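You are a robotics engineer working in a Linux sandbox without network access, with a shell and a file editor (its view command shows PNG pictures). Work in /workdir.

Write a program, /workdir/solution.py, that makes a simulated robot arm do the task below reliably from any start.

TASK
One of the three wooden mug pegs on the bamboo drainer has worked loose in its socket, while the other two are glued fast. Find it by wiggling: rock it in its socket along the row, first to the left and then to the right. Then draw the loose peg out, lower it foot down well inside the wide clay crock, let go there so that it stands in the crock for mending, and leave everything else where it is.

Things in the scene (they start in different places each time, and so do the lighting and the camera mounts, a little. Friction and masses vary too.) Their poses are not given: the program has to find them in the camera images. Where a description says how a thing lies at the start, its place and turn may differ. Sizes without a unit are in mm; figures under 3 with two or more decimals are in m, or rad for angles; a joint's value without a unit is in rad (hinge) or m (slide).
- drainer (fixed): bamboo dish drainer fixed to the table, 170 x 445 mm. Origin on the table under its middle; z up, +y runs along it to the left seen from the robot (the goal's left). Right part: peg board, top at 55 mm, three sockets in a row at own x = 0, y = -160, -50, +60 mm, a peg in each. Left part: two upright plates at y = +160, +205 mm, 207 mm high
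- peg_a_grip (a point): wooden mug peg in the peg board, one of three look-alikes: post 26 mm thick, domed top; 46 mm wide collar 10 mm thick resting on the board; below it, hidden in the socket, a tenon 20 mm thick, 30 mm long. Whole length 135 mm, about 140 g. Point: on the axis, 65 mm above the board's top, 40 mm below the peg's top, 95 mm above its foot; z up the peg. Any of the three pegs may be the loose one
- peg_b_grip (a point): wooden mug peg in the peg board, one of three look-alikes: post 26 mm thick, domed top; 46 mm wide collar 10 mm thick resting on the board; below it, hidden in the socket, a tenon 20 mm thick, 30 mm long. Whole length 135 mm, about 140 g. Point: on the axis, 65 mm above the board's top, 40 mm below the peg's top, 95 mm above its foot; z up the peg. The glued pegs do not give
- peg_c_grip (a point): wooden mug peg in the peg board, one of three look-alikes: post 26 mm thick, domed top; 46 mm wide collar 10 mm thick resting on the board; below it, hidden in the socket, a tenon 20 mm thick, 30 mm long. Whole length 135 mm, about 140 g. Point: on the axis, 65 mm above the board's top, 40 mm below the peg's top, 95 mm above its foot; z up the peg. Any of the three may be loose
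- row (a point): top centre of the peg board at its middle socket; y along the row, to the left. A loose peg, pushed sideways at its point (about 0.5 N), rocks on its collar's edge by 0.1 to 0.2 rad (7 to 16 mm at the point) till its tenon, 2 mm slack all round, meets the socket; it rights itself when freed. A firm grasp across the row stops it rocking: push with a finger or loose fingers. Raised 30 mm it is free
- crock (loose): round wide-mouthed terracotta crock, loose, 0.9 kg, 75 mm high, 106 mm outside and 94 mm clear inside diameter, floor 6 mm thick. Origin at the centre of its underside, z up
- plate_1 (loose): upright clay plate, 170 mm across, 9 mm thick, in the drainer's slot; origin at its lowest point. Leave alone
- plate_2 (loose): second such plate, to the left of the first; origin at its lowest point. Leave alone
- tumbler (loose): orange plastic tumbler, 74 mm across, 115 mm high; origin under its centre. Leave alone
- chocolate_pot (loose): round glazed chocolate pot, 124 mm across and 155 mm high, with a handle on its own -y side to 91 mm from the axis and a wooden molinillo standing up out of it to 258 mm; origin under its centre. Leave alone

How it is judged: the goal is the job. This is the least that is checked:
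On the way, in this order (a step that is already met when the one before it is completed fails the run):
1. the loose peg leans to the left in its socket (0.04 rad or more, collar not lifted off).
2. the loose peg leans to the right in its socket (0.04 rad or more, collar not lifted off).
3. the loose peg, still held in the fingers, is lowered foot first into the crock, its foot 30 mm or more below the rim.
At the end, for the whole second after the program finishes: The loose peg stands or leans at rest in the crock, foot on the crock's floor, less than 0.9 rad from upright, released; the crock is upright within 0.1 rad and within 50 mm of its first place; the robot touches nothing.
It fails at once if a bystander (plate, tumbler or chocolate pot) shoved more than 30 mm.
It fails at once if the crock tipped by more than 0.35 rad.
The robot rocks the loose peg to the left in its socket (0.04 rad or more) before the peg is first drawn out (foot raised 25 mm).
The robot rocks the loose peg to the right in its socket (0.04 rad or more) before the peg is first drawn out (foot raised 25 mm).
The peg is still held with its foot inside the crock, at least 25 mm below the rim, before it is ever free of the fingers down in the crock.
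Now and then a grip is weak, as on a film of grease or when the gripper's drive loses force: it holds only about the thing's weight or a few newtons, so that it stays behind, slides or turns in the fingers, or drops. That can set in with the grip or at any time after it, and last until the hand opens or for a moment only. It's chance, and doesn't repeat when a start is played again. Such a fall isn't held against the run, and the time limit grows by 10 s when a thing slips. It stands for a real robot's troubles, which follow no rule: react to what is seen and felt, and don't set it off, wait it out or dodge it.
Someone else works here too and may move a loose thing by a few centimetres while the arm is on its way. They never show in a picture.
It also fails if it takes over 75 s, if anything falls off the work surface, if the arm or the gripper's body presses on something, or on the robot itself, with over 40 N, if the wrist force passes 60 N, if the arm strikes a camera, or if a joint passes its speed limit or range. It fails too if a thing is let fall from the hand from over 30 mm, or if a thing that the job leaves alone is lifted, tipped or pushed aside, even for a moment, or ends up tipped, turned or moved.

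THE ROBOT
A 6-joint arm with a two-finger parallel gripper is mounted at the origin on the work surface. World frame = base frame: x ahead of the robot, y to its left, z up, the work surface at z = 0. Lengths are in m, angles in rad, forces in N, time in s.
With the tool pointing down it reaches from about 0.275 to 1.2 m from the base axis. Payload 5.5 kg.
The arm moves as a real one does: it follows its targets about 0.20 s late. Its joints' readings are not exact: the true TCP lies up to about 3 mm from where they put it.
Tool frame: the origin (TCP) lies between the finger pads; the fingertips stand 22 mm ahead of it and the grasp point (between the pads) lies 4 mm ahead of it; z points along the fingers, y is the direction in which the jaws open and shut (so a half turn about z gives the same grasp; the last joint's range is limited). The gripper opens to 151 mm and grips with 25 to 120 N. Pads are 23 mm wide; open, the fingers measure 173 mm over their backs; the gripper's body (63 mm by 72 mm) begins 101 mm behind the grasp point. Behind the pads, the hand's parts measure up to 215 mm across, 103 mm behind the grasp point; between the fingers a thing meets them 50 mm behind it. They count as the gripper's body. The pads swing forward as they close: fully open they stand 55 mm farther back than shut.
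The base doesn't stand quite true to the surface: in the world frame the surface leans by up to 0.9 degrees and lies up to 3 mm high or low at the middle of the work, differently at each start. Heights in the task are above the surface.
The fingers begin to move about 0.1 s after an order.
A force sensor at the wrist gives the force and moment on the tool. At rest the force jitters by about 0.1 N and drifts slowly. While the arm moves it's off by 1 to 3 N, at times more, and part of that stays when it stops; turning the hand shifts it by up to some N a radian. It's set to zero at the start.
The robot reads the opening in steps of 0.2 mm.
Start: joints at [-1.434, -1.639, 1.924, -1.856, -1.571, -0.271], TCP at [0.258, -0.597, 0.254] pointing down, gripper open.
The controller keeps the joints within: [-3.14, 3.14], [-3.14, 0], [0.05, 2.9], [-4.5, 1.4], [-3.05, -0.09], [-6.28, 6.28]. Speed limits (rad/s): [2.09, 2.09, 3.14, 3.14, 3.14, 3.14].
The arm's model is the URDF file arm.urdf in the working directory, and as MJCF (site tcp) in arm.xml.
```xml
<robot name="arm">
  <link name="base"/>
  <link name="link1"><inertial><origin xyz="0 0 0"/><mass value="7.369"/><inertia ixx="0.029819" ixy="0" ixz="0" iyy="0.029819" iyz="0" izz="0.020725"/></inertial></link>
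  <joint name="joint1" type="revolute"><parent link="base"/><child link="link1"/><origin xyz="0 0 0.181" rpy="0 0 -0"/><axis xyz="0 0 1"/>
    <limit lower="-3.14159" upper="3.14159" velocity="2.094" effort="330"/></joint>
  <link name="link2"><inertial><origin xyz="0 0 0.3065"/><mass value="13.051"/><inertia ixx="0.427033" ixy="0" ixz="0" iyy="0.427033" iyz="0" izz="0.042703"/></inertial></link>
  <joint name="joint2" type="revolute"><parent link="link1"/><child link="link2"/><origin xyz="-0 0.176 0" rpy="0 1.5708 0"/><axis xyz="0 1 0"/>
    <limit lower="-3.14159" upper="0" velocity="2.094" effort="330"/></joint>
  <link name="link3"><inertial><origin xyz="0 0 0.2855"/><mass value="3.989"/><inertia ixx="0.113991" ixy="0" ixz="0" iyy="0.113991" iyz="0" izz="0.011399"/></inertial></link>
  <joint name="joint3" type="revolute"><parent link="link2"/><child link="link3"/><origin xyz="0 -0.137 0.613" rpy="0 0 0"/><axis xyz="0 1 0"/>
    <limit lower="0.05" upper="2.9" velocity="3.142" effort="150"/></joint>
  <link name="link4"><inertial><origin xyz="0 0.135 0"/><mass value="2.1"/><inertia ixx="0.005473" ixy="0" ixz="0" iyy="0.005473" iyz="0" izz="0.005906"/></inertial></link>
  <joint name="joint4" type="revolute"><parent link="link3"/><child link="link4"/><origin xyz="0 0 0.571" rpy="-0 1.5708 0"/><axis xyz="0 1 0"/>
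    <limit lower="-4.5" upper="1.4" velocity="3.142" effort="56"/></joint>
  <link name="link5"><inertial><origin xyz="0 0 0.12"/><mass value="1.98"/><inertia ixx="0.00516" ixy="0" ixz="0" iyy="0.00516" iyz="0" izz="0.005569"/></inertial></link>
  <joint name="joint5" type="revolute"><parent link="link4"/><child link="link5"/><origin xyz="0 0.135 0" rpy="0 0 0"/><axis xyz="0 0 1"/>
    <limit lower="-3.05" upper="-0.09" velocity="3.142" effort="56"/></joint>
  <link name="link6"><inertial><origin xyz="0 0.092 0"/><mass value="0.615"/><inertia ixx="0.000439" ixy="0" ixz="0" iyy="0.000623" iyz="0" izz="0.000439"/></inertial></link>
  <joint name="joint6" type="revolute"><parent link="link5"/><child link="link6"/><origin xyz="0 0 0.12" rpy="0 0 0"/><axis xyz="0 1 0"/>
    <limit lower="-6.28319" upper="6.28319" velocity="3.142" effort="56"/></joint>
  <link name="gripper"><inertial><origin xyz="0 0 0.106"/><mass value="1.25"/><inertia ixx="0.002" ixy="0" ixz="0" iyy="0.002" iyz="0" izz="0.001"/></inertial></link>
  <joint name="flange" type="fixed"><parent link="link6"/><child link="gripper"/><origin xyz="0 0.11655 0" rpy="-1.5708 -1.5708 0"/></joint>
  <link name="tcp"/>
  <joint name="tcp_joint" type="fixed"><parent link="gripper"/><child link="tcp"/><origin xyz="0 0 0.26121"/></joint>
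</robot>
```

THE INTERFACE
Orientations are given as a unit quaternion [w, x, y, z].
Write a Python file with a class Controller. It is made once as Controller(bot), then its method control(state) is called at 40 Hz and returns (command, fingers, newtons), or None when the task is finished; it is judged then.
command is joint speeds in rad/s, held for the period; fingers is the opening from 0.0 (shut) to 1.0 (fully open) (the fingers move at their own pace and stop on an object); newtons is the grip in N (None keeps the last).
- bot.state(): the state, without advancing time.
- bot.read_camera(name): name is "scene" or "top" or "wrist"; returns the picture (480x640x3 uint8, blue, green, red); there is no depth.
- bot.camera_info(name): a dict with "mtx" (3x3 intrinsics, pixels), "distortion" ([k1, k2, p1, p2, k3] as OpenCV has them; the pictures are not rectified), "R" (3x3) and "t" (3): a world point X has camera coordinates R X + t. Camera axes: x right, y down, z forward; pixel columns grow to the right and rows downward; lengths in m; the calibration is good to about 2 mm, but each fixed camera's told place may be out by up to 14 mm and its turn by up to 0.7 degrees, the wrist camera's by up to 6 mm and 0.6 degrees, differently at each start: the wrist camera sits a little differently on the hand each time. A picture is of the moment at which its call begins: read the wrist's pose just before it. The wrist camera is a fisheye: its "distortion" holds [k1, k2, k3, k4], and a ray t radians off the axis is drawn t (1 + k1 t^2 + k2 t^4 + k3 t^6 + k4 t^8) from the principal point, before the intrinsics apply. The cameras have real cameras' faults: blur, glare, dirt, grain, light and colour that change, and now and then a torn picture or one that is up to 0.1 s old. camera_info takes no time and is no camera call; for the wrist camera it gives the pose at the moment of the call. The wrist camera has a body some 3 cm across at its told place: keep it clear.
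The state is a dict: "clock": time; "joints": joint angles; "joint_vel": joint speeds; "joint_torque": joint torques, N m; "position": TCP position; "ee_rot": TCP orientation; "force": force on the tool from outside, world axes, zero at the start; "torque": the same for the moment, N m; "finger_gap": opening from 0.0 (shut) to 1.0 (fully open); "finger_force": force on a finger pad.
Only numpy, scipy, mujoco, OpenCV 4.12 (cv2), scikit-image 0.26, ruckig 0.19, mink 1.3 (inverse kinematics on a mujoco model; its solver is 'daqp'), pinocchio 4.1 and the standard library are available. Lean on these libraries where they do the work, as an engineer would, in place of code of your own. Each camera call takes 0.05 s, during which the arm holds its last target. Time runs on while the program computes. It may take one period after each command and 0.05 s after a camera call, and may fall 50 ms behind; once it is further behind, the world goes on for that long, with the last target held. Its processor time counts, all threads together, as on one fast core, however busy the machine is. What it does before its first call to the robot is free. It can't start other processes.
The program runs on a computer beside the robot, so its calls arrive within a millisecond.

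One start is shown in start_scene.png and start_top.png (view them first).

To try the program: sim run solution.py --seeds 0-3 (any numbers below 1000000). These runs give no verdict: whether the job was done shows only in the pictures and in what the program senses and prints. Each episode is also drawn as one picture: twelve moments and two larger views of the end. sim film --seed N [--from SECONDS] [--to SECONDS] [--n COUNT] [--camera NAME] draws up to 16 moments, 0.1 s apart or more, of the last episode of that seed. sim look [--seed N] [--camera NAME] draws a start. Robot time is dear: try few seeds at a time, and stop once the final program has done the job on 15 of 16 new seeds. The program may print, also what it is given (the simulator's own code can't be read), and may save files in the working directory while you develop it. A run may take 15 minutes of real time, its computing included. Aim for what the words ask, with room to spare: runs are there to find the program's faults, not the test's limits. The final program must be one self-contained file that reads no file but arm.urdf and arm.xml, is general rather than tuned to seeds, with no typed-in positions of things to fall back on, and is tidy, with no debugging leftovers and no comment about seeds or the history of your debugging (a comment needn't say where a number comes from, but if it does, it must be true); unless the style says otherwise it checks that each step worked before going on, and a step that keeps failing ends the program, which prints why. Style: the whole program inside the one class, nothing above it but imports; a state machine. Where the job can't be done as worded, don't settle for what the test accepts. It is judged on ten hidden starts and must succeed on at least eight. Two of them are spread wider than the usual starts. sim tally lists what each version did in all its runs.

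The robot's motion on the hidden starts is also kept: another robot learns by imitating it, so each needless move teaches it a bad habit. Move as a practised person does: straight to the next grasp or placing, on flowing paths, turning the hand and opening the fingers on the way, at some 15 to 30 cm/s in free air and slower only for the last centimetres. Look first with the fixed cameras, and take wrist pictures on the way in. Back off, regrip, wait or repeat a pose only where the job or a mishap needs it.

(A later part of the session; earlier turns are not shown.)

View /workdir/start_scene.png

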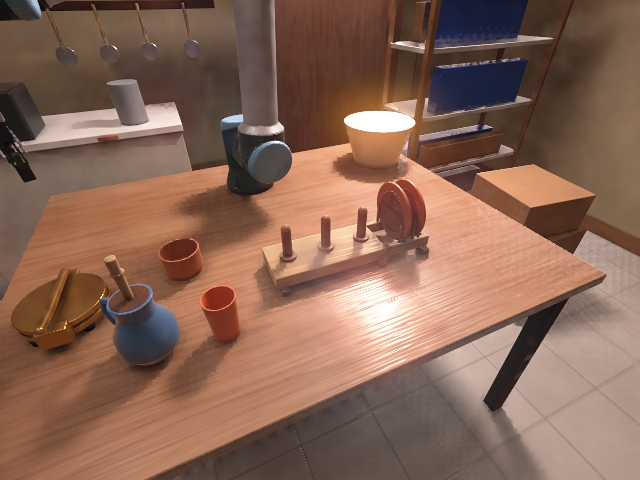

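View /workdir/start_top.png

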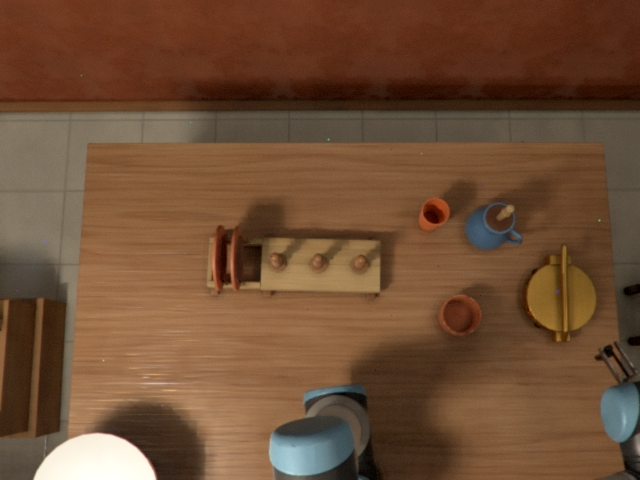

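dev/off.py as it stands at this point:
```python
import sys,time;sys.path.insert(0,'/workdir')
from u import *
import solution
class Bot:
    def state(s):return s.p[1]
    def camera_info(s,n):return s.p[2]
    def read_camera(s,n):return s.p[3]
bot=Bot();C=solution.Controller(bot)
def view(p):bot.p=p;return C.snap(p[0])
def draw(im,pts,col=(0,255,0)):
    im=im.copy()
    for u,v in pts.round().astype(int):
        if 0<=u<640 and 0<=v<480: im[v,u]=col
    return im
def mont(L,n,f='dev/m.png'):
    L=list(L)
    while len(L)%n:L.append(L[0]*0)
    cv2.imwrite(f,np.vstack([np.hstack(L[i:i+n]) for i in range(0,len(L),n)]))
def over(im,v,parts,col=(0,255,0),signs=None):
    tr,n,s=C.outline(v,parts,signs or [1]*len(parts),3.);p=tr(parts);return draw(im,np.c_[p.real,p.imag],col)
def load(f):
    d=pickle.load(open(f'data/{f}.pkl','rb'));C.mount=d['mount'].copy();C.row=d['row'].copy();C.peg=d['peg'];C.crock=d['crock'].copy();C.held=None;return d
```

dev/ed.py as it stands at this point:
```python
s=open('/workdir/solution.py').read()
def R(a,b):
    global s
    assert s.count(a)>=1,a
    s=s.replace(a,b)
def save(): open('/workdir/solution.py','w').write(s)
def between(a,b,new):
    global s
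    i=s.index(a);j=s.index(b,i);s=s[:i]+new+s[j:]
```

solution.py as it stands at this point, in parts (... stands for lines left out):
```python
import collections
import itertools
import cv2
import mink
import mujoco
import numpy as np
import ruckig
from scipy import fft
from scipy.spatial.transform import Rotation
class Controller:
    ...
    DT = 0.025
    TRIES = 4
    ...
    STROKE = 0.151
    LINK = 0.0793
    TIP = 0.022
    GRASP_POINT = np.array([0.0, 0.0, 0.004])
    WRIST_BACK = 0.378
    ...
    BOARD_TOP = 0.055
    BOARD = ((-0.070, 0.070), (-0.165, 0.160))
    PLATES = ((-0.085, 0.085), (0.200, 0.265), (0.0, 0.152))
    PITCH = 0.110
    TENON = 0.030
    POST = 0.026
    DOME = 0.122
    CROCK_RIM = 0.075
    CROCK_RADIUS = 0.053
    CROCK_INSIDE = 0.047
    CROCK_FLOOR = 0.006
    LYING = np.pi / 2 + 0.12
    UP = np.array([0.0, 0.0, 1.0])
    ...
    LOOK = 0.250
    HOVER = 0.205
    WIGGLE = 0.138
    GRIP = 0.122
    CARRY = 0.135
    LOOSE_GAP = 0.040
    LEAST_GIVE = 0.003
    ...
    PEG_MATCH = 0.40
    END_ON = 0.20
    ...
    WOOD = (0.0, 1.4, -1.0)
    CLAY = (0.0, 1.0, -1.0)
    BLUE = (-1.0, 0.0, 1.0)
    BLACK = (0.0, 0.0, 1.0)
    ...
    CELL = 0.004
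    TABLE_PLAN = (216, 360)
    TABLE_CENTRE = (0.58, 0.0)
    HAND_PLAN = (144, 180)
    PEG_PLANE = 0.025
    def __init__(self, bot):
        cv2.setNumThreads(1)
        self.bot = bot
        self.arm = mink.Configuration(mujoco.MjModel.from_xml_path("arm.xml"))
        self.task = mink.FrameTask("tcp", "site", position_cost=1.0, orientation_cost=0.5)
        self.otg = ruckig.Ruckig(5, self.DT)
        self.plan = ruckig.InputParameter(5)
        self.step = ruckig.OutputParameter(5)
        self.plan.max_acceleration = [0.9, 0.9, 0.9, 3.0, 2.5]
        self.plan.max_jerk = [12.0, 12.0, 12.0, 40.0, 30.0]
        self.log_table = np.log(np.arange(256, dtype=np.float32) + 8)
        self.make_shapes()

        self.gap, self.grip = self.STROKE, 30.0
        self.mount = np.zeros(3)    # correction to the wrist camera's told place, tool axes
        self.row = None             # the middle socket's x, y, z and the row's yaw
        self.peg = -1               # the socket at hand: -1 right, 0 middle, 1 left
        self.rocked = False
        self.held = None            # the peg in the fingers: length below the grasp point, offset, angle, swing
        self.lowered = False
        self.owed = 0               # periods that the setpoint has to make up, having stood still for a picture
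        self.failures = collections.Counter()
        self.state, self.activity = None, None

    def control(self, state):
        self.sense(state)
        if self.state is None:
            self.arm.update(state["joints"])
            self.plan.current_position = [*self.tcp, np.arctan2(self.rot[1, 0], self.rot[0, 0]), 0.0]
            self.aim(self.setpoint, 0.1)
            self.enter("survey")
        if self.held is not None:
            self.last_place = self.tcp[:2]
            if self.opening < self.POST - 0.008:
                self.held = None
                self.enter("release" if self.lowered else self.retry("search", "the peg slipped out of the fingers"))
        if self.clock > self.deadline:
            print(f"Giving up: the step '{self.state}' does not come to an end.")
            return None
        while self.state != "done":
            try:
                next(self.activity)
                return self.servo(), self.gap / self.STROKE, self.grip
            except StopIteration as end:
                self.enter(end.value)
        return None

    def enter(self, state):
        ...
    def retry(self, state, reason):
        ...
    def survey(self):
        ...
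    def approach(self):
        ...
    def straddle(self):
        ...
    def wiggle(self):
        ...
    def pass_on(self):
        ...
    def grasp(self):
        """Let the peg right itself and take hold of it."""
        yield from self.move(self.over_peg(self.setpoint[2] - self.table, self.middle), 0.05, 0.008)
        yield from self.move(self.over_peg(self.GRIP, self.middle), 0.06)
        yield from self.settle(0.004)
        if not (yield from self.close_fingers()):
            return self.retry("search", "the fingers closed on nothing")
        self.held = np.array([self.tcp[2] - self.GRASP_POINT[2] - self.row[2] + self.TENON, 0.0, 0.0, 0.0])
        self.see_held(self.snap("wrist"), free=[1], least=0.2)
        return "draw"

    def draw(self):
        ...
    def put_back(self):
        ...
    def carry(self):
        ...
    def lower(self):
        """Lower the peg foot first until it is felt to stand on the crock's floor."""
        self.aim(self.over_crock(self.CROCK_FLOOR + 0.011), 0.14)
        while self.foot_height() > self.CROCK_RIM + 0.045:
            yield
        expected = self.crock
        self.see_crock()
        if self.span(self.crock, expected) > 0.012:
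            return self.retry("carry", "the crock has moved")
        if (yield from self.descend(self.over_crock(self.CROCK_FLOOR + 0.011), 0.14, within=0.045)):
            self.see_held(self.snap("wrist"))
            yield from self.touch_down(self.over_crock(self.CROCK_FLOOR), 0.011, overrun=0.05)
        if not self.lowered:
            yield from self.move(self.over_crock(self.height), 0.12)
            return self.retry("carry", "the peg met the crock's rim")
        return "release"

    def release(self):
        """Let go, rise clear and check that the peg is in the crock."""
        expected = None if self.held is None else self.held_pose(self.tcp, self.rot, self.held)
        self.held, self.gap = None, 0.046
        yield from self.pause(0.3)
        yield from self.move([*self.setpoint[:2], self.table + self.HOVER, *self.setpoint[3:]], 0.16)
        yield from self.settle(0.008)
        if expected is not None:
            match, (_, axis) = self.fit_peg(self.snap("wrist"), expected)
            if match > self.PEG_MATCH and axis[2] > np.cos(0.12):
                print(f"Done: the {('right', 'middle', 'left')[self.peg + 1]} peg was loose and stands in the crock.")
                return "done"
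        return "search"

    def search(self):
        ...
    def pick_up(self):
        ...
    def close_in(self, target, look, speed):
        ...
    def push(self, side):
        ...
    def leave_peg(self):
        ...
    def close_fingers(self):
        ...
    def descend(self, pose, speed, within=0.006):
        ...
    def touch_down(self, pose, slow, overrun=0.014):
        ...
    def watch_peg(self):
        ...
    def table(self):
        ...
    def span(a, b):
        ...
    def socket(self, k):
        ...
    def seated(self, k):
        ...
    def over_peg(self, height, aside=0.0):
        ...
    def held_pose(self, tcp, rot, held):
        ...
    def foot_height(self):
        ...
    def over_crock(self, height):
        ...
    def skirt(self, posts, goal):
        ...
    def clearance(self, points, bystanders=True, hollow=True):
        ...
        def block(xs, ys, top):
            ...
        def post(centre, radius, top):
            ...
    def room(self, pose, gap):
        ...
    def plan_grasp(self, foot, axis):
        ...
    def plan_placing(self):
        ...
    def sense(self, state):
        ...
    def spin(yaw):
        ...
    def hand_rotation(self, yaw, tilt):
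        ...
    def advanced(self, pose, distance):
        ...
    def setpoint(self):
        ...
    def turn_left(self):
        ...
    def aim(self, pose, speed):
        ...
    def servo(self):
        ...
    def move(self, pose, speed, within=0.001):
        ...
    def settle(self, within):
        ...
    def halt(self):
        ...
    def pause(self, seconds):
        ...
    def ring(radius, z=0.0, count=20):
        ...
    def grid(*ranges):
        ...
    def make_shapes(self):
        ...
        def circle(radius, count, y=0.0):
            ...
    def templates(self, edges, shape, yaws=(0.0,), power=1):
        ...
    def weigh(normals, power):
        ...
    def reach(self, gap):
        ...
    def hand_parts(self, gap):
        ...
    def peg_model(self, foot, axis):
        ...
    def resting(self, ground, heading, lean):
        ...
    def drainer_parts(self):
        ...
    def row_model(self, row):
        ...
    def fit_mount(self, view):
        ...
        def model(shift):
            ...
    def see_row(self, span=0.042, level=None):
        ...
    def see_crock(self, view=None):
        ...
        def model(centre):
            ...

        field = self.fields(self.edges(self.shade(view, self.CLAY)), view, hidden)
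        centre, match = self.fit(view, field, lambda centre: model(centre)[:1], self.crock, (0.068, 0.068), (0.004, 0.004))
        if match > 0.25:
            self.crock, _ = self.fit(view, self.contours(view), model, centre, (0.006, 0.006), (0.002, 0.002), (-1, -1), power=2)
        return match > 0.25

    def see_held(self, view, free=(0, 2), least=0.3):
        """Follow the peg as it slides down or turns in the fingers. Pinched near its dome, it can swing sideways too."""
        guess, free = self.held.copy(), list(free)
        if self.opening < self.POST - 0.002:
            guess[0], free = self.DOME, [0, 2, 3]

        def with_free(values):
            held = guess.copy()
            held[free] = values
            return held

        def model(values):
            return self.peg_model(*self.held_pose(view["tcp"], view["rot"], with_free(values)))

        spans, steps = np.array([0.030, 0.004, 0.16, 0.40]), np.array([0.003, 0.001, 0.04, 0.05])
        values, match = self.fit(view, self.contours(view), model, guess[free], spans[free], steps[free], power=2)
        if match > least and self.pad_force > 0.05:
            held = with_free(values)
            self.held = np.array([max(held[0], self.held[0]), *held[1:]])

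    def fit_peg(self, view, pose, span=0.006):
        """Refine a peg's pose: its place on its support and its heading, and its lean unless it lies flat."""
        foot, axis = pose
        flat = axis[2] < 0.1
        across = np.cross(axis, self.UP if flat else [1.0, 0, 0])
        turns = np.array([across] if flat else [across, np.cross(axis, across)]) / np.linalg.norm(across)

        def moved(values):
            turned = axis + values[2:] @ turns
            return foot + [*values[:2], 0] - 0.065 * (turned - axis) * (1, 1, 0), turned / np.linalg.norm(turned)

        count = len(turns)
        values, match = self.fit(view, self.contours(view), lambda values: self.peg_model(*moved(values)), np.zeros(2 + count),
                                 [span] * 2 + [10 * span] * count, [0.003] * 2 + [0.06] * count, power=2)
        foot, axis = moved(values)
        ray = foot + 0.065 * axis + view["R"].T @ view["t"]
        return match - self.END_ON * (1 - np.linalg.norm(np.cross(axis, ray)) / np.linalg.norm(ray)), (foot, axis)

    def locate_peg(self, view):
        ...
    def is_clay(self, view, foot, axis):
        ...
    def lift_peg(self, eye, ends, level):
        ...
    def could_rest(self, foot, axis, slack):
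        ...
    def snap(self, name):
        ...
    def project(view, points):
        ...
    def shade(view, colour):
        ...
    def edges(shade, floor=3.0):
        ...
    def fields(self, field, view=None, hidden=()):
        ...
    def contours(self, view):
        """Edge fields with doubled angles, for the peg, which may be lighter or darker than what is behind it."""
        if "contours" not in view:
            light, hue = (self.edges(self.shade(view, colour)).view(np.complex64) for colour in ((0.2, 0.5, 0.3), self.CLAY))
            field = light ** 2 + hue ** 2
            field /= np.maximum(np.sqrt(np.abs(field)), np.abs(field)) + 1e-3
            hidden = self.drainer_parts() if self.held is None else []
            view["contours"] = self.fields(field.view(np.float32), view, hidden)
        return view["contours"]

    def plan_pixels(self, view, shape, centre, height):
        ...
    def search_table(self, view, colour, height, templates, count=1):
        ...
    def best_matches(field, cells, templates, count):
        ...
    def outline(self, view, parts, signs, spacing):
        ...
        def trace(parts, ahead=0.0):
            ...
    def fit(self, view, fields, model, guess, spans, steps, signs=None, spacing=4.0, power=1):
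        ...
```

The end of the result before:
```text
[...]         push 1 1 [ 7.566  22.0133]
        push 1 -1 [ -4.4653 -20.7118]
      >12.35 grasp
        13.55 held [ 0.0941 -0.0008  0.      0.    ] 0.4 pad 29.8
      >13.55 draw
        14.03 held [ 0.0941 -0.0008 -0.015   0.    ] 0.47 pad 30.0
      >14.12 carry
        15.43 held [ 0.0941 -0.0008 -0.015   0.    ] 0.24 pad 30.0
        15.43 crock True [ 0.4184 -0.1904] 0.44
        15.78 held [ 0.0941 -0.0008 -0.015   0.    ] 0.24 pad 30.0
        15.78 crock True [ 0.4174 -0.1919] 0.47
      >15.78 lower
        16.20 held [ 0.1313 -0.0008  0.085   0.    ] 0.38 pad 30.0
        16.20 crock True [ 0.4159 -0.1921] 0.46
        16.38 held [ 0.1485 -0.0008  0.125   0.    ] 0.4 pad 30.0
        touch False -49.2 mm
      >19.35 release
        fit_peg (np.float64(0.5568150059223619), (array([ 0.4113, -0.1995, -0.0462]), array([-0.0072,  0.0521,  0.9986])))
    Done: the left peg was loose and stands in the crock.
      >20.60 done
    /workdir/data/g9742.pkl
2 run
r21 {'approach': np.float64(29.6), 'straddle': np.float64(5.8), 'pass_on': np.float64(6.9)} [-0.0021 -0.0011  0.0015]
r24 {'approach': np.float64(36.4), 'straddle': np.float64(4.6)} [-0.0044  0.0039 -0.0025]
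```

```bash
cd /workdir; export OMP_NUM_THREADS=1 OPENBLAS_NUM_THREADS=1; cat > dev/h2.py <<'E'
from off import *
L=[]
for f in sys.argv[1:]:
  d=load(f);n=0
  for p in d['pics']:
    if p[0]!='wrist' or p[4] not in('grasp','draw','carry','lower'):continue
    v=view(p)
    if p[4]=='grasp':
      C.held=np.array([C.tcp[2]-.004-C.row[2]+.03,0,0,0]);C.see_held(v,free=[1],least=.2);base=C.held.copy()
    else: C.see_held(v)
    parts=C.peg_model(*C.held_pose(v['tcp'],v['rot'],C.held))
    c=C.project(v,parts[1]).mean(0).astype(int)
    cr=lambda im:cv2.resize(im[c[1]-50:c[1]+70,c[0]-50:c[0]+50],None,fx=3,fy=3,interpolation=cv2.INTER_CUBIC)
    fld=C.contours(v)[1];mag=cv2.cvtColor((np.linalg.norm(fld,axis=2)*255).clip(0,255).astype(np.uint8),cv2.COLOR_GRAY2BGR)
    L.append(np.vstack([cr(p[3]),cr(over(mag,v,parts))]));print(f,p[4],C.held,C.opening)
mont(L,6)
E
python dev/h2.py r24
```

View /workdir/dev/m.png

```text
r24 grasp [ 0.0941 -0.0008  0.      0.    ] 0.024734761273209546
r24 draw [ 0.0941 -0.0008 -0.015   0.    ] 0.024734761273209546
r24 carry [ 0.0941 -0.0008 -0.015   0.    ] 0.024734761273209546
r24 carry [ 0.0941 -0.0008 -0.015   0.    ] 0.024734761273209546
r24 lower [ 0.1313 -0.0008  0.085   0.    ] 0.024734761273209546
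r24 lower [ 0.1485 -0.0008  0.125   0.    ] 0.024734761273209546
```

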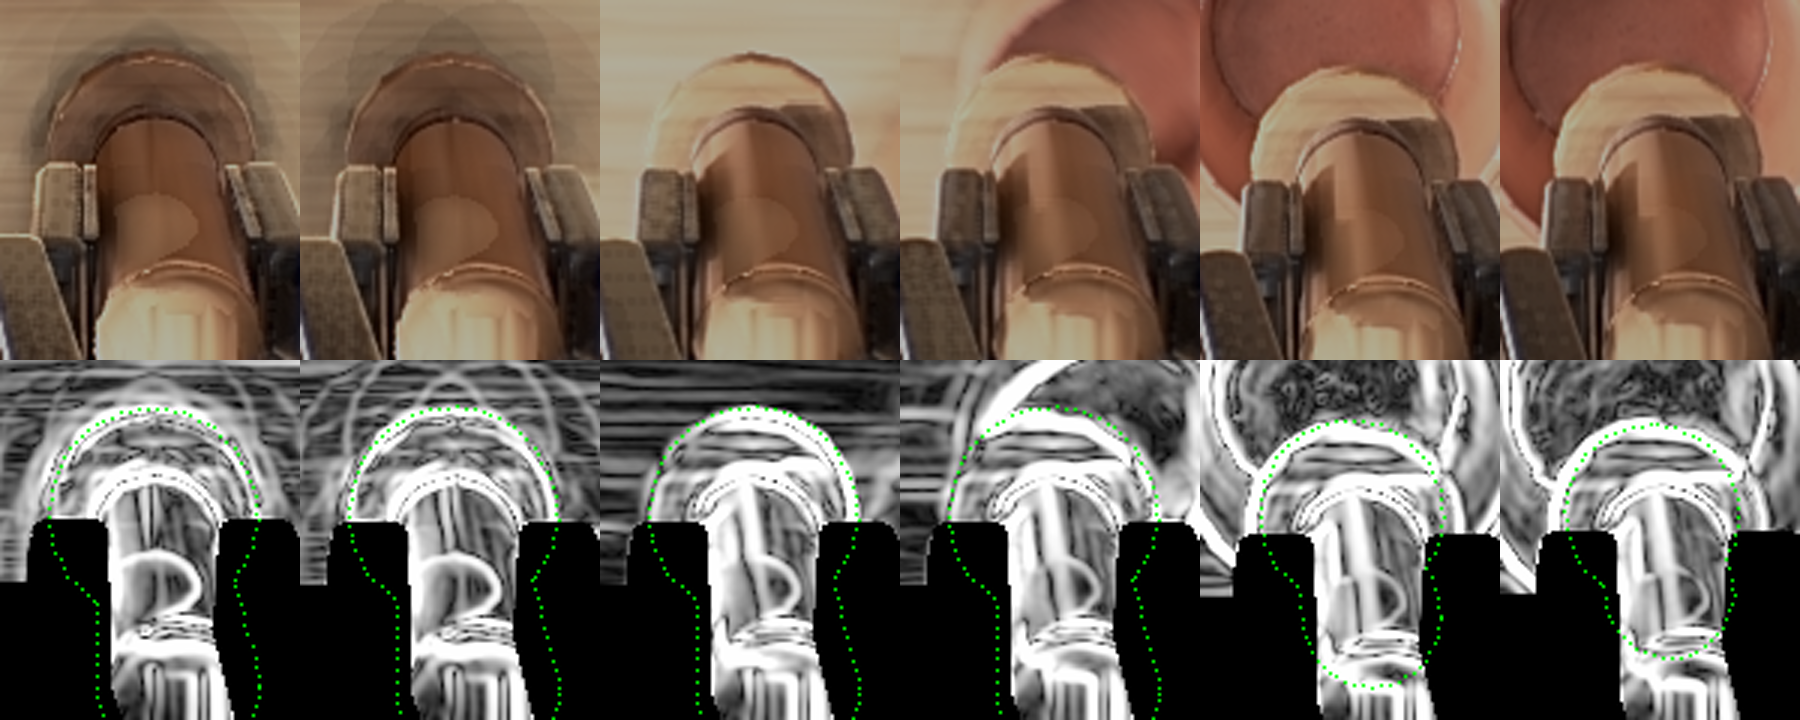

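```bash
cd /workdir; export OMP_NUM_THREADS=1 OPENBLAS_NUM_THREADS=1; cat > dev/h3.py <<'E'
from off import *
zs=np.arange(.036,.135,.001);A=[];L=[]
for f in 'r11 r12 r13 r14 f15 f16 f17 f18 f19 f20 r21 f22 r24 f25 f26 f27'.split():
  d=load(f)
  p=[p for p in d['pics'] if p[4]=='grasp'][0];v=view(p)
  C.held=np.array([C.tcp[2]-.004-C.row[2]+.03,0,0,0]);C.see_held(v,free=[1],least=.2)
  foot,ax=C.held_pose(v['tcp'],v['rot'],C.held);fld=C.contours(v)[1].view(np.complex64)[...,0];r=[]
  a=np.linspace(-1,1,21)+C.row[3]
  for z in zs:
    px=C.project(v,foot+np.c_[.013*np.cos(a),.013*np.sin(a),a*0+z]).view(np.complex64).ravel();n=np.gradient(px)*1j;n/=abs(n)
    r.append((fld[px.imag.round().astype(int),px.real.round().astype(int)]*(n**2).conj()).real.mean())
  A.append(r)
  parts=C.peg_model(foot,ax);c=C.project(v,parts[1]).mean(0).astype(int)
  im=cv2.resize(p[3][c[1]-50:c[1]+110,c[0]-50:c[0]+50],None,fx=2.2,fy=2.2,interpolation=cv2.INTER_CUBIC);cv2.putText(im,f,(3,15),0,.6,(255,255,255));L.append(im)
  print(f,C.held[1].round(4),''.join('%d'%min(9,max(0,x*10)) for x in r))
for z,x in zip(zs,np.mean(A,0)):print('%.3f %.2f'%(z,x),end=' | ')
mont(L,8)
E
python dev/h3.py
```

View /workdir/dev/m.png

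```text
r11 -0.0005 554432334555544443221000000000000000000000000000000000000000000000000000000000000000231000110000000
r12 -0.0028 764445676555666532100000000000001100000000000000000000000000000000000000000000000000011100100000000
r13 -0.0018 444331024445555543100000000000000000000000000000000000000000000000000000000000000000010000001101321
r14 -0.0031 565430002443356554310000000000000000000000000000000000000000000000000000000000000000022101001000011
f15 -0.0006 555553466755557777543210000000000000000000000000000000000000000000000000000000000001232001200000121
f16 -0.003 433333334666655565432211000000000000000000000000000000000000000000000000000000000001330000000022100
f17 -0.0009 544455444434323321000000000000000000000000000000000000000000000000000000000000000000011333101111232
f18 0.004 222222222333333235666654466655676644211000100000000000000000000000000000000000000000000000000000001
f19 0.0029 444333444433466654235677536777542100000000000000000000000000000000000000000000000000000000000000010
f20 -0.0006 666531123344566642000000000000000000000000000000000000000000000000000000000000000000000002100022100
r21 -0.0024 345777666542355676311110012111112221100000000000000000000000000000000000000000001112223223211134431
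f22 -0.0016 333444544322223443210000000000111110000000000000000000000000000000000000000000000011211121220000100
r24 -0.0008 454556688677556787663210000000000000000000000000000000011222222211100000000000000000121343111221344
f25 -0.0004 577753357765456787643221100000000000000000000000000000000000000000000000000000000000022000011021022
f26 -0.0012 333211124555556653211000000000000000000000000000000000000000000000000000000000000000000000000000000
f27 -0.0018 566543334445545543210011112221111112111100000000000000000000000000000000000000000001023323221233211
0.036 0.48 | 0.037 0.50 | 0.038 0.48 | 0.039 0.47 | 0.040 0.41 | 0.041 0.36 | 0.042 0.37 | 0.043 0.44 | 0.044 0.50 | 0.045 0.51 | 0.046 0.49 | 0.047 0.49 | 0.048 0.48 | 0.049 0.52 | 0.050 0.56 | 0.051 0.56 | 0.052 0.53 | 0.053 0.45 | 0.054 0.34 | 0.055 0.27 | 0.056 0.20 | 0.057 0.15 | 0.058 0.13 | 0.059 0.10 | 0.060 0.07 | 0.061 0.07 | 0.062 0.10 | 0.063 0.09 | 0.064 0.08 | 0.065 0.08 | 0.066 0.07 | 0.067 0.06 | 0.068 0.05 | 0.069 0.04 | 0.070 0.02 | 0.071 -0.00 | 0.072 -0.03 | 0.073 -0.05 | 0.074 -0.06 | 0.075 -0.07 | 0.076 -0.06 | 0.077 -0.08 | 0.078 -0.10 | 0.079 -0.10 | 0.080 -0.11 | 0.081 -0.11 | 0.082 -0.12 | 0.083 -0.12 | 0.084 -0.14 | 0.085 -0.15 | 0.086 -0.15 | 0.087 -0.14 | 0.088 -0.14 | 0.089 -0.14 | 0.090 -0.13 | 0.091 -0.12 | 0.092 -0.11 | 0.093 -0.11 | 0.094 -0.11 | 0.095 -0.11 | 0.096 -0.11 | 0.097 -0.11 | 0.098 -0.11 | 0.099 -0.11 | 0.100 -0.11 | 0.101 -0.12 | 0.102 -0.12 | 0.103 -0.12 | 0.104 -0.12 | 0.105 -0.12 | 0.106 -0.12 | 0.107 -0.11 | 0.108 -0.11 | 0.109 -0.11 | 0.110 -0.11 | 0.111 -0.12 | 0.112 -0.11 | 0.113 -0.09 | 0.114 -0.09 | 0.115 -0.09 | 0.116 -0.08 | 0.117 -0.06 | 0.118 -0.04 | 0.119 0.01 | 0.120 0.09 | 0.121 0.16 | 0.122 0.14 | 0.123 0.09 | 0.124 0.08 | 0.125 0.09 | 0.126 0.08 | 0.127 0.07 | 0.128 0.04 | 0.129 0.05 | 0.130 0.07 | 0.131 0.09 | 0.132 0.11 | 0.133 0.11 | 0.134 0.10 |
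```

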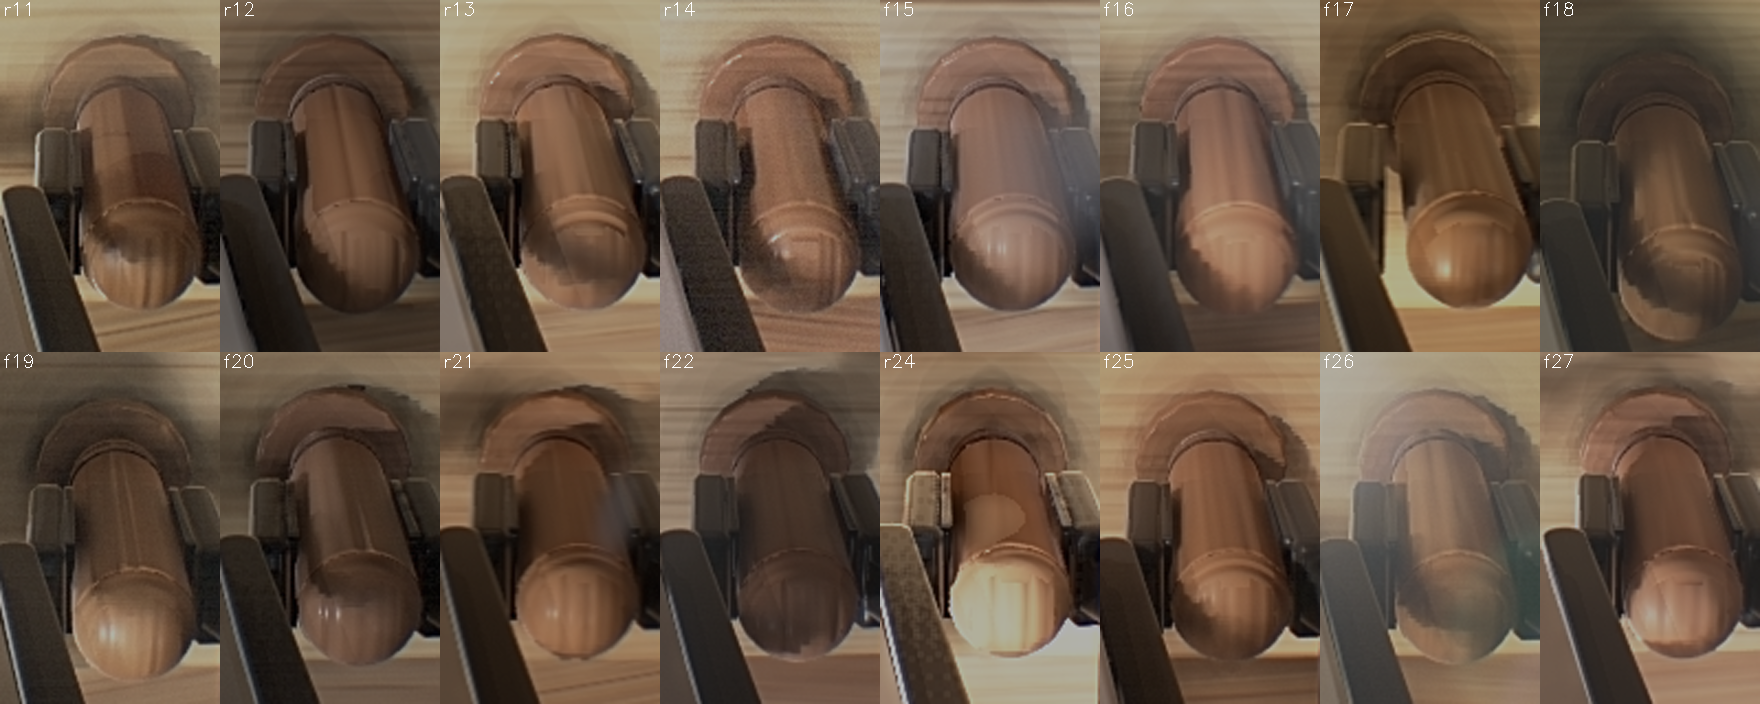

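```bash
cd /workdir; export OMP_NUM_THREADS=1 OPENBLAS_NUM_THREADS=1; cat > dev/h4.py <<'E'
from off import *
from scipy.spatial.transform import Rotation
def field(v,blank):
    light,hue=(C.edges(C.shade(v,c)).view(np.complex64) for c in((.2,.5,.3),C.CLAY));f=light**2+hue**2
    f/=np.maximum(np.sqrt(np.abs(f)),np.abs(f))+1e-3
    return C.fields(f.view(np.float32),v if blank else None)
P0=list(C.peg_parts)
bead=np.vstack([C.ring(.0145,.042),C.ring(.013,.048)])
V={'old':(1,P0,None),'noblank':(0,P0,None),'nb+bead':(0,P0+[C.ring(.0135,.045)],[1,1,1,-1])}
def mk(parts,hide):
    return parts
res={k:[] for k in V}
def outline_patch(view,parts,signs,spacing):
    if len(parts)<4: return O(view,parts,signs,spacing)
    t1,n1,s1=O(view,parts[:3],signs[:3],spacing);t2,n2,s2=O(view,[parts[3]],[1],spacing)
    p=t2([parts[3]]);k=p.imag<p.imag.mean()
    return (lambda q:np.r_[t1(q[:3]),t2([q[3]])[k]]),np.r_[n1,n2[k]],np.r_[s1,s2[k]]
O=C.outline;C.outline=outline_patch
for f in 'r11 r12 r13 r14 f15 f16 f17 f18 f19 f20 f21 r21 f22 f24 r24 f25 f26 f27'.split():
 d=load(f)
 for name,(blank,parts,signs) in V.items():
  C.peg_parts=parts;out=[]
  for p in d['pics']:
    if p[4] in('search','release'):break
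    if p[0]!='wrist' or p[4] not in('grasp','draw','carry','lower'):continue
    v=view(p);F=field(v,blank)
    if p[4]=='grasp':
      L=C.tcp[2]-.004-C.row[2]+.03
      (o,),m=C.fit(v,F,lambda x:C.peg_model(*C.held_pose(v['tcp'],v['rot'],[L,x[0],0,0])),[0],[.004],[.001],power=2);out.append('[%4.1f %.2f]'%(o*1e3,m));continue
    if C.pad_force<.05:continue
    model=lambda x:C.peg_model(*C.held_pose(v['tcp'],v['rot'],[x[0],o,x[1],0]))
    x,m=C.fit(v,F,model,[L,0],[.009,.16],[.003,.04],power=2)
    x2,m2=max((C.fit(v,F,model,[L+g,0],[.009,.16],[.003,.04],power=2) for g in(.027,.045)),key=lambda r:r[1])
    out.append('%4.1f %.2f/%2.0f %.2f'%((x[0]-L)*1e3,m,(x2[0]-L)*1e3,m2))
    if f!='f24':res[name].append((m,m-m2,(x[0]-L)*1e3))
  print(f,name.ljust(8),' | '.join(out))
for k,r in res.items():print(k,np.percentile(r,[0,5,50,100],axis=0).T.round(2))
E
python dev/h4.py
```

```text
r11 old      [-0.5 0.35] |  0.4 0.35/22 0.25 |  0.0 0.40/32 0.28 |  0.0 0.40/32 0.30 | -0.8 0.44/32 0.36
r11 noblank  [ 0.1 0.46] | -2.6 0.48/19 0.34 | -0.4 0.55/36 0.30 | -1.5 0.56/33 0.34 | -1.9 0.64/31 0.40
r11 nb+bead  [ 0.9 0.43] | -3.4 0.49/18 0.31 | -2.6 0.55/21 0.36 | -3.4 0.55/27 0.33 | -1.9 0.61/29 0.38
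r12 old      [-2.8 0.42] |  0.4 0.46/18 0.29 |  0.0 0.43/11 0.31 |  0.4 0.49/18 0.35 |  0.4 0.50/17 0.41
r12 noblank  [-2.9 0.60] |  0.4 0.62/19 0.39 |  0.4 0.61/12 0.43 |  1.5 0.64/18 0.44 |  1.1 0.67/18 0.51
r12 nb+bead  [-2.8 0.59] |  0.0 0.60/17 0.43 |  0.0 0.60/15 0.45 |  1.1 0.61/17 0.48 |  0.0 0.64/17 0.51
r13 old      [-1.8 0.44] |  0.0 0.41/12 0.27 |  0.0 0.37/13 0.23 |  0.0 0.45/22 0.30 |  0.0 0.48/23 0.34
r13 noblank  [-1.2 0.66] | -0.8 0.63/10 0.44 | -0.4 0.57/12 0.37 | -0.8 0.63/12 0.50 | -0.8 0.69/12 0.54
r13 nb+bead  [-2.0 0.58] |  0.4 0.56/12 0.39 |  0.4 0.51/15 0.33 |  0.4 0.59/14 0.42 |  0.4 0.62/15 0.46
r14 old      [-3.1 0.44] | -0.8 0.38/24 0.29 | -1.1 0.34/24 0.26 |  0.4 0.51/24 0.39 |  0.4 0.48/20 0.38 |  0.4 0.47/24 0.37
r14 noblank  [-3.0 0.60] | -1.5 0.53/23 0.36 | -4.1 0.50/23 0.39 |  0.0 0.71/23 0.50 | -0.4 0.67/24 0.49 | -0.4 0.66/22 0.44
r14 nb+bead  [-3.5 0.55] | -0.8 0.49/33 0.35 | -0.8 0.45/24 0.39 |  0.0 0.61/16 0.51 |  0.0 0.60/16 0.51 | -0.4 0.57/25 0.43
f15 old      [-0.6 0.50] |  0.0 0.49/13 0.35
f15 noblank  [-0.6 0.67] |  0.0 0.65/11 0.48
f15 nb+bead  [-0.8 0.64] |  0.0 0.63/12 0.46
f16 old      [-3.0 0.40] | -0.4 0.38/17 0.28
f16 noblank  [-3.0 0.59] | -0.4 0.57/ 9 0.39
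f16 nb+bead  [-3.3 0.56] | -0.4 0.56/16 0.39
f17 old      [-0.9 0.28] | -0.4 0.42/54 0.23
f17 noblank  [-0.1 0.35] | -1.5 0.58/50 0.27
f17 nb+bead  [-0.2 0.37] | -1.1 0.58/ 8 0.38
f18 old      [ 4.0 0.28] | -4.1 0.35/17 0.30 | -1.9 0.40/16 0.36 | -1.5 0.40/16 0.33
f18 noblank  [-3.5 0.48] |  0.8 0.55/14 0.44 |  2.3 0.59/16 0.49 |  1.9 0.64/12 0.48
f18 nb+bead  [-3.8 0.49] |  1.1 0.53/14 0.43 |  2.3 0.55/16 0.47 |  1.9 0.60/15 0.45
f19 old      [ 2.9 0.23] | -10.1 0.39/28 0.28
f19 noblank  [ 2.0 0.42] | -9.0 0.59/28 0.34
f19 nb+bead  [ 1.4 0.43] | -7.9 0.56/13 0.38
f20 old      [-0.6 0.37] | -1.1 0.46/31 0.34 | -1.1 0.43/24 0.34 | -2.6 0.34/25 0.33
f20 noblank  [-0.6 0.54] | -1.1 0.62/25 0.42 | -1.1 0.58/25 0.43 | -3.4 0.52/25 0.39
f20 nb+bead  [-0.9 0.51] | -1.1 0.56/26 0.42 | -1.5 0.54/26 0.43 | -1.1 0.51/26 0.39
f21 old      [-2.0 0.39] |  0.0 0.38/49 0.34 |  0.0 0.43/49 0.34 | -0.8 0.37/50 0.29
f21 noblank  [-1.4 0.55] | -0.8 0.56/47 0.34 | -0.8 0.59/46 0.36 | -2.3 0.55/47 0.31
f21 nb+bead  [-1.4 0.54] | -0.8 0.55/47 0.33 | -0.8 0.58/44 0.35 | -2.3 0.54/13 0.35
r21 old      [-2.4 0.40] |  0.0 0.44/51 0.33 |  0.0 0.47/55 0.40 | -0.8 0.42/57 0.31 |  0.0 0.47/56 0.37 | -0.8 0.49/56 0.41
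r21 noblank  [-2.3 0.57] | -0.8 0.61/14 0.34 |  0.0 0.61/55 0.43 | -1.9 0.57/13 0.34 | -0.4 0.64/12 0.42 | -0.8 0.65/55 0.46
r21 nb+bead  [-2.1 0.56] | -0.8 0.58/13 0.38 | -0.4 0.59/54 0.40 | -2.3 0.55/12 0.37 | -0.8 0.61/12 0.44 | -2.3 0.62/12 0.45
f22 old      [-1.6 0.43] | -2.3 0.41/17 0.30
f22 noblank  [-1.6 0.63] | -2.3 0.60/17 0.37
f22 nb+bead  [-1.5 0.58] | -2.3 0.53/16 0.36
f24 old      [-0.8 0.39] | 16.5 0.48/17 0.48 | [-1.1 0.37] | -2.3 0.45/50 0.41 |  8.2 0.21/37 0.46 | 15.4 0.25/37 0.48 |  8.2 0.23/36 0.50 | 13.1 0.33/36 0.52
f24 noblank  [-0.9 0.54] | 11.6 0.52/17 0.60 | [-3.0 0.62] |  1.1 0.62/54 0.48 | 12.4 0.35/42 0.63 | 16.1 0.40/42 0.67 | 12.4 0.41/42 0.68 | 15.8 0.53/40 0.67
f24 nb+bead  [-0.6 0.56] | 16.9 0.63/16 0.61 | [-3.3 0.63] |  1.5 0.64/55 0.41 |  7.9 0.35/42 0.56 | 18.4 0.37/43 0.64 | 13.1 0.38/41 0.60 | 13.9 0.49/40 0.61
r24 old      [-0.8 0.40] | -2.3 0.47/50 0.40 | -2.6 0.41/45 0.40 | -5.3 0.34/45 0.37 | -1.5 0.39/54 0.42 | -2.6 0.38/54 0.41
r24 noblank  [-0.9 0.55] | -2.3 0.59/51 0.48 | -2.3 0.53/54 0.47 | -4.9 0.49/42 0.39 | -1.1 0.54/39 0.47 | -2.3 0.55/39 0.44
r24 nb+bead  [-0.9 0.58] | -2.3 0.63/11 0.50 | -2.3 0.55/49 0.39 | -2.6 0.53/41 0.43 | -1.9 0.56/41 0.48 | -2.3 0.57/39 0.48
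f25 old      [-0.4 0.43] | -0.4 0.47/18 0.32 | -0.8 0.49/15 0.39 |  0.4 0.50/19 0.44
f25 noblank  [-0.4 0.61] | -0.4 0.66/16 0.45 | -0.4 0.68/15 0.52 |  0.0 0.68/20 0.56
f25 nb+bead  [-0.6 0.61] |  0.0 0.66/18 0.47 |  0.0 0.67/16 0.50 |  0.0 0.67/21 0.56
f26 old      [-1.2 0.34] |  0.0 0.31/40 0.24 |  0.4 0.36/14 0.32 |  1.1 0.50/45 0.37
f26 noblank  [-1.4 0.46] |  0.0 0.44/14 0.38 |  0.0 0.50/15 0.44 |  1.5 0.64/36 0.48
f26 nb+bead  [-1.5 0.44] | -0.4 0.42/14 0.35 | -0.4 0.48/15 0.43 |  1.1 0.60/36 0.46
f27 old      [-1.8 0.36] | -1.1 0.44/54 0.25
f27 noblank  [-1.8 0.59] | -0.8 0.69/20 0.34
f27 nb+bead  [-1.6 0.56] | -1.1 0.65/21 0.38
old [[  0.31   0.34   0.42   0.51]
 [ -0.03  -0.01   0.1    0.19]
 [-10.12  -3.6   -0.19   1.13]]
noblank [[ 0.44  0.5   0.6   0.71]
 [ 0.05  0.06  0.18  0.35]
 [-9.   -3.86 -0.75  2.25]]
nb+bead [[ 0.42  0.48  0.57  0.67]
 [ 0.05  0.07  0.16  0.27]
 [-7.87 -3.11 -0.75  2.25]]
```

```bash
cd /workdir/dev; python - <<'E'
from ed import R,save,between
between('    def see_held(self','    def fit_peg(self','''    def see_held(self, view, free=(0, 2)):
        """Follow the peg as it slides down or turns in the fingers. Pinched near its dome, it can swing sideways too."""
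        free = [*free, 3] if self.opening < self.POST - 0.002 else list(free)
        spans, steps = np.array([0.009, 0.004, 0.16, 0.40]), np.array([0.003, 0.001, 0.04, 0.05])

        def with_free(values):
            held = self.held.copy()
            held[free] = values
            return held

        def model(values):
            return self.peg_model(*self.held_pose(view["tcp"], view["rot"], with_free(values)))

        fits = []
        for slide in (0.0, 0.020, 0.040) if 0 in free else (0.0,):
            guess = (self.held + [slide, 0, 0, 0])[free]
            values, match = self.fit(view, self.contours(view), model, guess, spans[free], steps[free], power=2)
            fits.append((match - 1.5 * slide, with_free(values)))
        match, held = max(fits, key=lambda fit: fit[0])
        if match > self.PEG_MATCH and self.pad_force > 0.05:
            self.held = np.array([np.clip(held[0], self.held[0], self.DOME + 0.020), *held[1:]])

''')
R('free=[1], least=0.2)','free=[1])')
R('''            hidden = self.drainer_parts() if self.held is None else []
            view["contours"] = self.fields(field.view(np.float32), view, hidden)
''','''            blanks = (view, self.drainer_parts()) if self.held is None else ()
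            view["contours"] = self.fields(field.view(np.float32), *blanks)
''')
between('''            yield from self.touch_down(self.over_crock(self.CROCK_FLOOR), 0.011, overrun=0.05)''','    def release(self)','''            if (yield from self.touch_down(self.over_crock(self.CROCK_FLOOR), 0.011, overrun=0.06)) and self.lowered:
                return "release"
        self.lowered = False
        yield from self.move(self.over_crock(self.height), 0.12)
        return self.retry("carry", "the peg was not felt to reach the crock's floor")

''')
R('''            match, (_, axis) = self.fit_peg(self.snap("wrist"), expected)
''','''            expected[0][2] = self.table + self.CROCK_FLOOR
            match, (_, axis) = self.fit_peg(self.snap("wrist"), expected)
''')
save()
E
cd /workdir; export OMP_NUM_THREADS=1 OPENBLAS_NUM_THREADS=1; cat > dev/h5.py <<'E'
from off import *
for f in 'r11 r12 r13 r14 f15 f16 f17 f18 f19 f20 f21 r21 f22 f24 r24 f25 f26 f27'.split():
  d=load(f);out=[]
  for p in d['pics']:
    if p[4] in('search','release'):break
    if p[0]!='wrist' or p[4] not in('grasp','draw','carry','lower'):continue
    v=view(p);t=time.process_time()
    if p[4]=='grasp':
      C.held=np.array([C.tcp[2]-.004-C.row[2]+.03,0,0,0]);C.see_held(v,free=[1])
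    elif p[4]=='draw': C.see_held(v)
    else: C.see_crock(v);out.append('c%s'%(C.crock*1e3).round())
    out.append('%.0f %.2f %.2f (%.0fms)|'%(C.held[0]*1e3,C.held[2],C.held[3],(time.process_time()-t)*1e3))
  print(f,*out)
E
python dev/h5.py
```

```text
Traceback (most recent call last):
  File "/workdir/dev/h5.py", line 11, in <module>
    else: C.see_crock(v);out.append('c%s'%(C.crock*1e3).round())
          ~~~~~~~~~~~^^^
  File "/workdir/solution.py", line 755, in see_crock
    if abs(self.over_crock(0)[4]) > 0.3:
           ~~~~~~~~~~~~~~~^^^
  File "/workdir/solution.py", line 471, in over_crock
    foot, axis = self.held_pose(np.zeros(3), self.hand_rotation(self.yaw, tilt), self.held)
                                                                ^^^^^^^^
AttributeError: 'Controller' object has no attribute 'yaw'
```

```bash
cd /workdir/dev; python - <<'E'
from ed import R,save,between
between('''        self.gap, self.grip = self.STROKE, 30.0''','    def control(self','''        self.gap, self.grip = self.STROKE, 30.0
        self.mount = np.zeros(3)    # correction to the wrist camera's told place, tool axes
        self.row = None             # the middle socket's x, y, z and the row's yaw
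        self.crock = self.pot = self.tumbler = None
        self.peg = -1               # the socket at hand: -1 right, 0 middle, 1 left
        self.middle = 0.0           # where along the row that peg stands, from its socket as seen
        self.rocked = self.lowered = False
        self.rest = np.zeros(3)     # the wrist force before the fingers closed
        self.held = None            # the peg in the fingers: length below the grasp point, offset, angle, swing
        self.last_place = None      # where the peg was last known to be
        self.fallen = None          # its pose after a fall
        self.yaw = self.lean = 0.0  # the hand's yaw and the peg's lean at the crock
        self.route, self.height = [], self.CARRY
        self.owed = 0               # periods that the setpoint has to make up, having stood still for a picture
        self.failures = collections.Counter()
        self.state = self.activity = self.deadline = None

''')
save()
E
cd /workdir; export OMP_NUM_THREADS=1 OPENBLAS_NUM_THREADS=1;python dev/h5.py
```

```text
r11 93 0.00 0.00 (34ms)| 93 0.00 0.00 (27ms)| c[ 475. -405.] 93 0.00 0.00 (41ms)| c[ 476. -404.] 93 0.02 0.00 (53ms)| c[ 476. -403.] 93 0.02 0.00 (59ms)|
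r12 94 0.00 0.00 (27ms)| 94 -0.03 0.00 (37ms)| c[ 541. -219.] 94 -0.01 0.00 (56ms)| c[ 540. -217.] 95 -0.02 0.00 (59ms)| c[ 539. -214.] 95 -0.03 0.00 (66ms)|
r13 93 0.00 0.00 (27ms)| 93 0.00 0.00 (43ms)| c[ 447. -333.] 93 -0.01 0.00 (61ms)| c[ 447. -331.] 93 0.01 0.00 (66ms)| c[ 448. -331.] 93 0.01 0.00 (62ms)|
r14 94 0.00 0.00 (23ms)| 94 0.00 0.00 (42ms)| c[ 391. -151.] 94 0.07 0.00 (58ms)| c[ 391. -152.] 94 -0.01 0.00 (53ms)| c[ 390. -151.] 94 -0.01 0.00 (66ms)| c[ 391. -151.] 94 -0.02 0.00 (65ms)|
f15 94 0.00 0.00 (23ms)| 94 -0.01 0.00 (44ms)|
f16 93 0.00 0.00 (24ms)| 93 0.01 0.00 (37ms)|
f17 93 0.00 0.00 (20ms)| 93 -0.01 0.00 (35ms)|
f18 94 0.00 0.00 (20ms)| 94 -0.04 0.00 (33ms)| c[ 371. -320.] 96 -0.04 0.00 (52ms)| c[ 371. -318.] 96 -0.03 0.00 (47ms)| c[ 371. -316.] 96 -0.03 0.00 (47ms)|
f19 94 0.00 0.00 (19ms)| 94 0.01 0.00 (36ms)|
f20 94 0.00 0.00 (24ms)| 94 -0.01 0.00 (33ms)| c[ 389. -276.] 94 -0.02 0.00 (62ms)| c[ 384. -282.] 94 -0.01 0.00 (56ms)| c[ 388. -274.] 94 -0.01 0.00 (65ms)|
f21 94 0.00 0.00 (18ms)| 94 0.00 0.00 (29ms)| c[ 500. -370.] 94 -0.01 0.00 (40ms)| c[ 502. -369.] 94 0.03 0.00 (44ms)|
r21 94 0.00 0.00 (16ms)| 94 0.01 0.00 (29ms)| c[ 500. -369.] 94 0.01 0.00 (43ms)| c[ 501. -370.] 94 0.04 0.00 (41ms)| c[ 501. -364.] 94 0.01 0.00 (42ms)| c[ 501. -368.] 94 0.02 0.00 (51ms)|
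f22 93 0.00 0.00 (22ms)| 93 0.00 0.00 (40ms)|
f24 94 0.00 0.00 (21ms)| 111 -0.01 0.00 (39ms)| 94 0.00 0.00 (25ms)| 95 -0.04 0.00 (49ms)| c[ 418. -190.] 135 -0.04 0.01 (73ms)| c[ 416. -190.] 137 -0.01 0.00 (71ms)| c[ 416. -192.] 137 -0.03 0.02 (67ms)| c[ 416. -192.] 137 -0.04 0.03 (74ms)|
r24 94 0.00 0.00 (27ms)| 94 -0.02 0.00 (45ms)| c[ 418. -190.] 94 -0.02 0.00 (59ms)| c[ 417. -190.] 94 -0.02 0.00 (51ms)| c[ 416. -192.] 94 -0.03 0.00 (69ms)| c[ 416. -192.] 94 -0.03 0.00 (61ms)|
f25 94 0.00 0.00 (25ms)| 94 0.01 0.00 (41ms)| c[ 550. -359.] 94 0.01 0.00 (63ms)| c[ 551. -338.] 94 0.00 0.00 (63ms)| c[ 551. -338.] 94 0.00 0.00 (61ms)|
f26 94 0.00 0.00 (24ms)| 94 0.00 0.00 (41ms)| c[ 395. -163.] 94 -0.01 0.00 (57ms)| c[ 396. -163.] 96 0.00 0.00 (45ms)|
f27 94 0.00 0.00 (22ms)| 94 -0.01 0.00 (34ms)|
```

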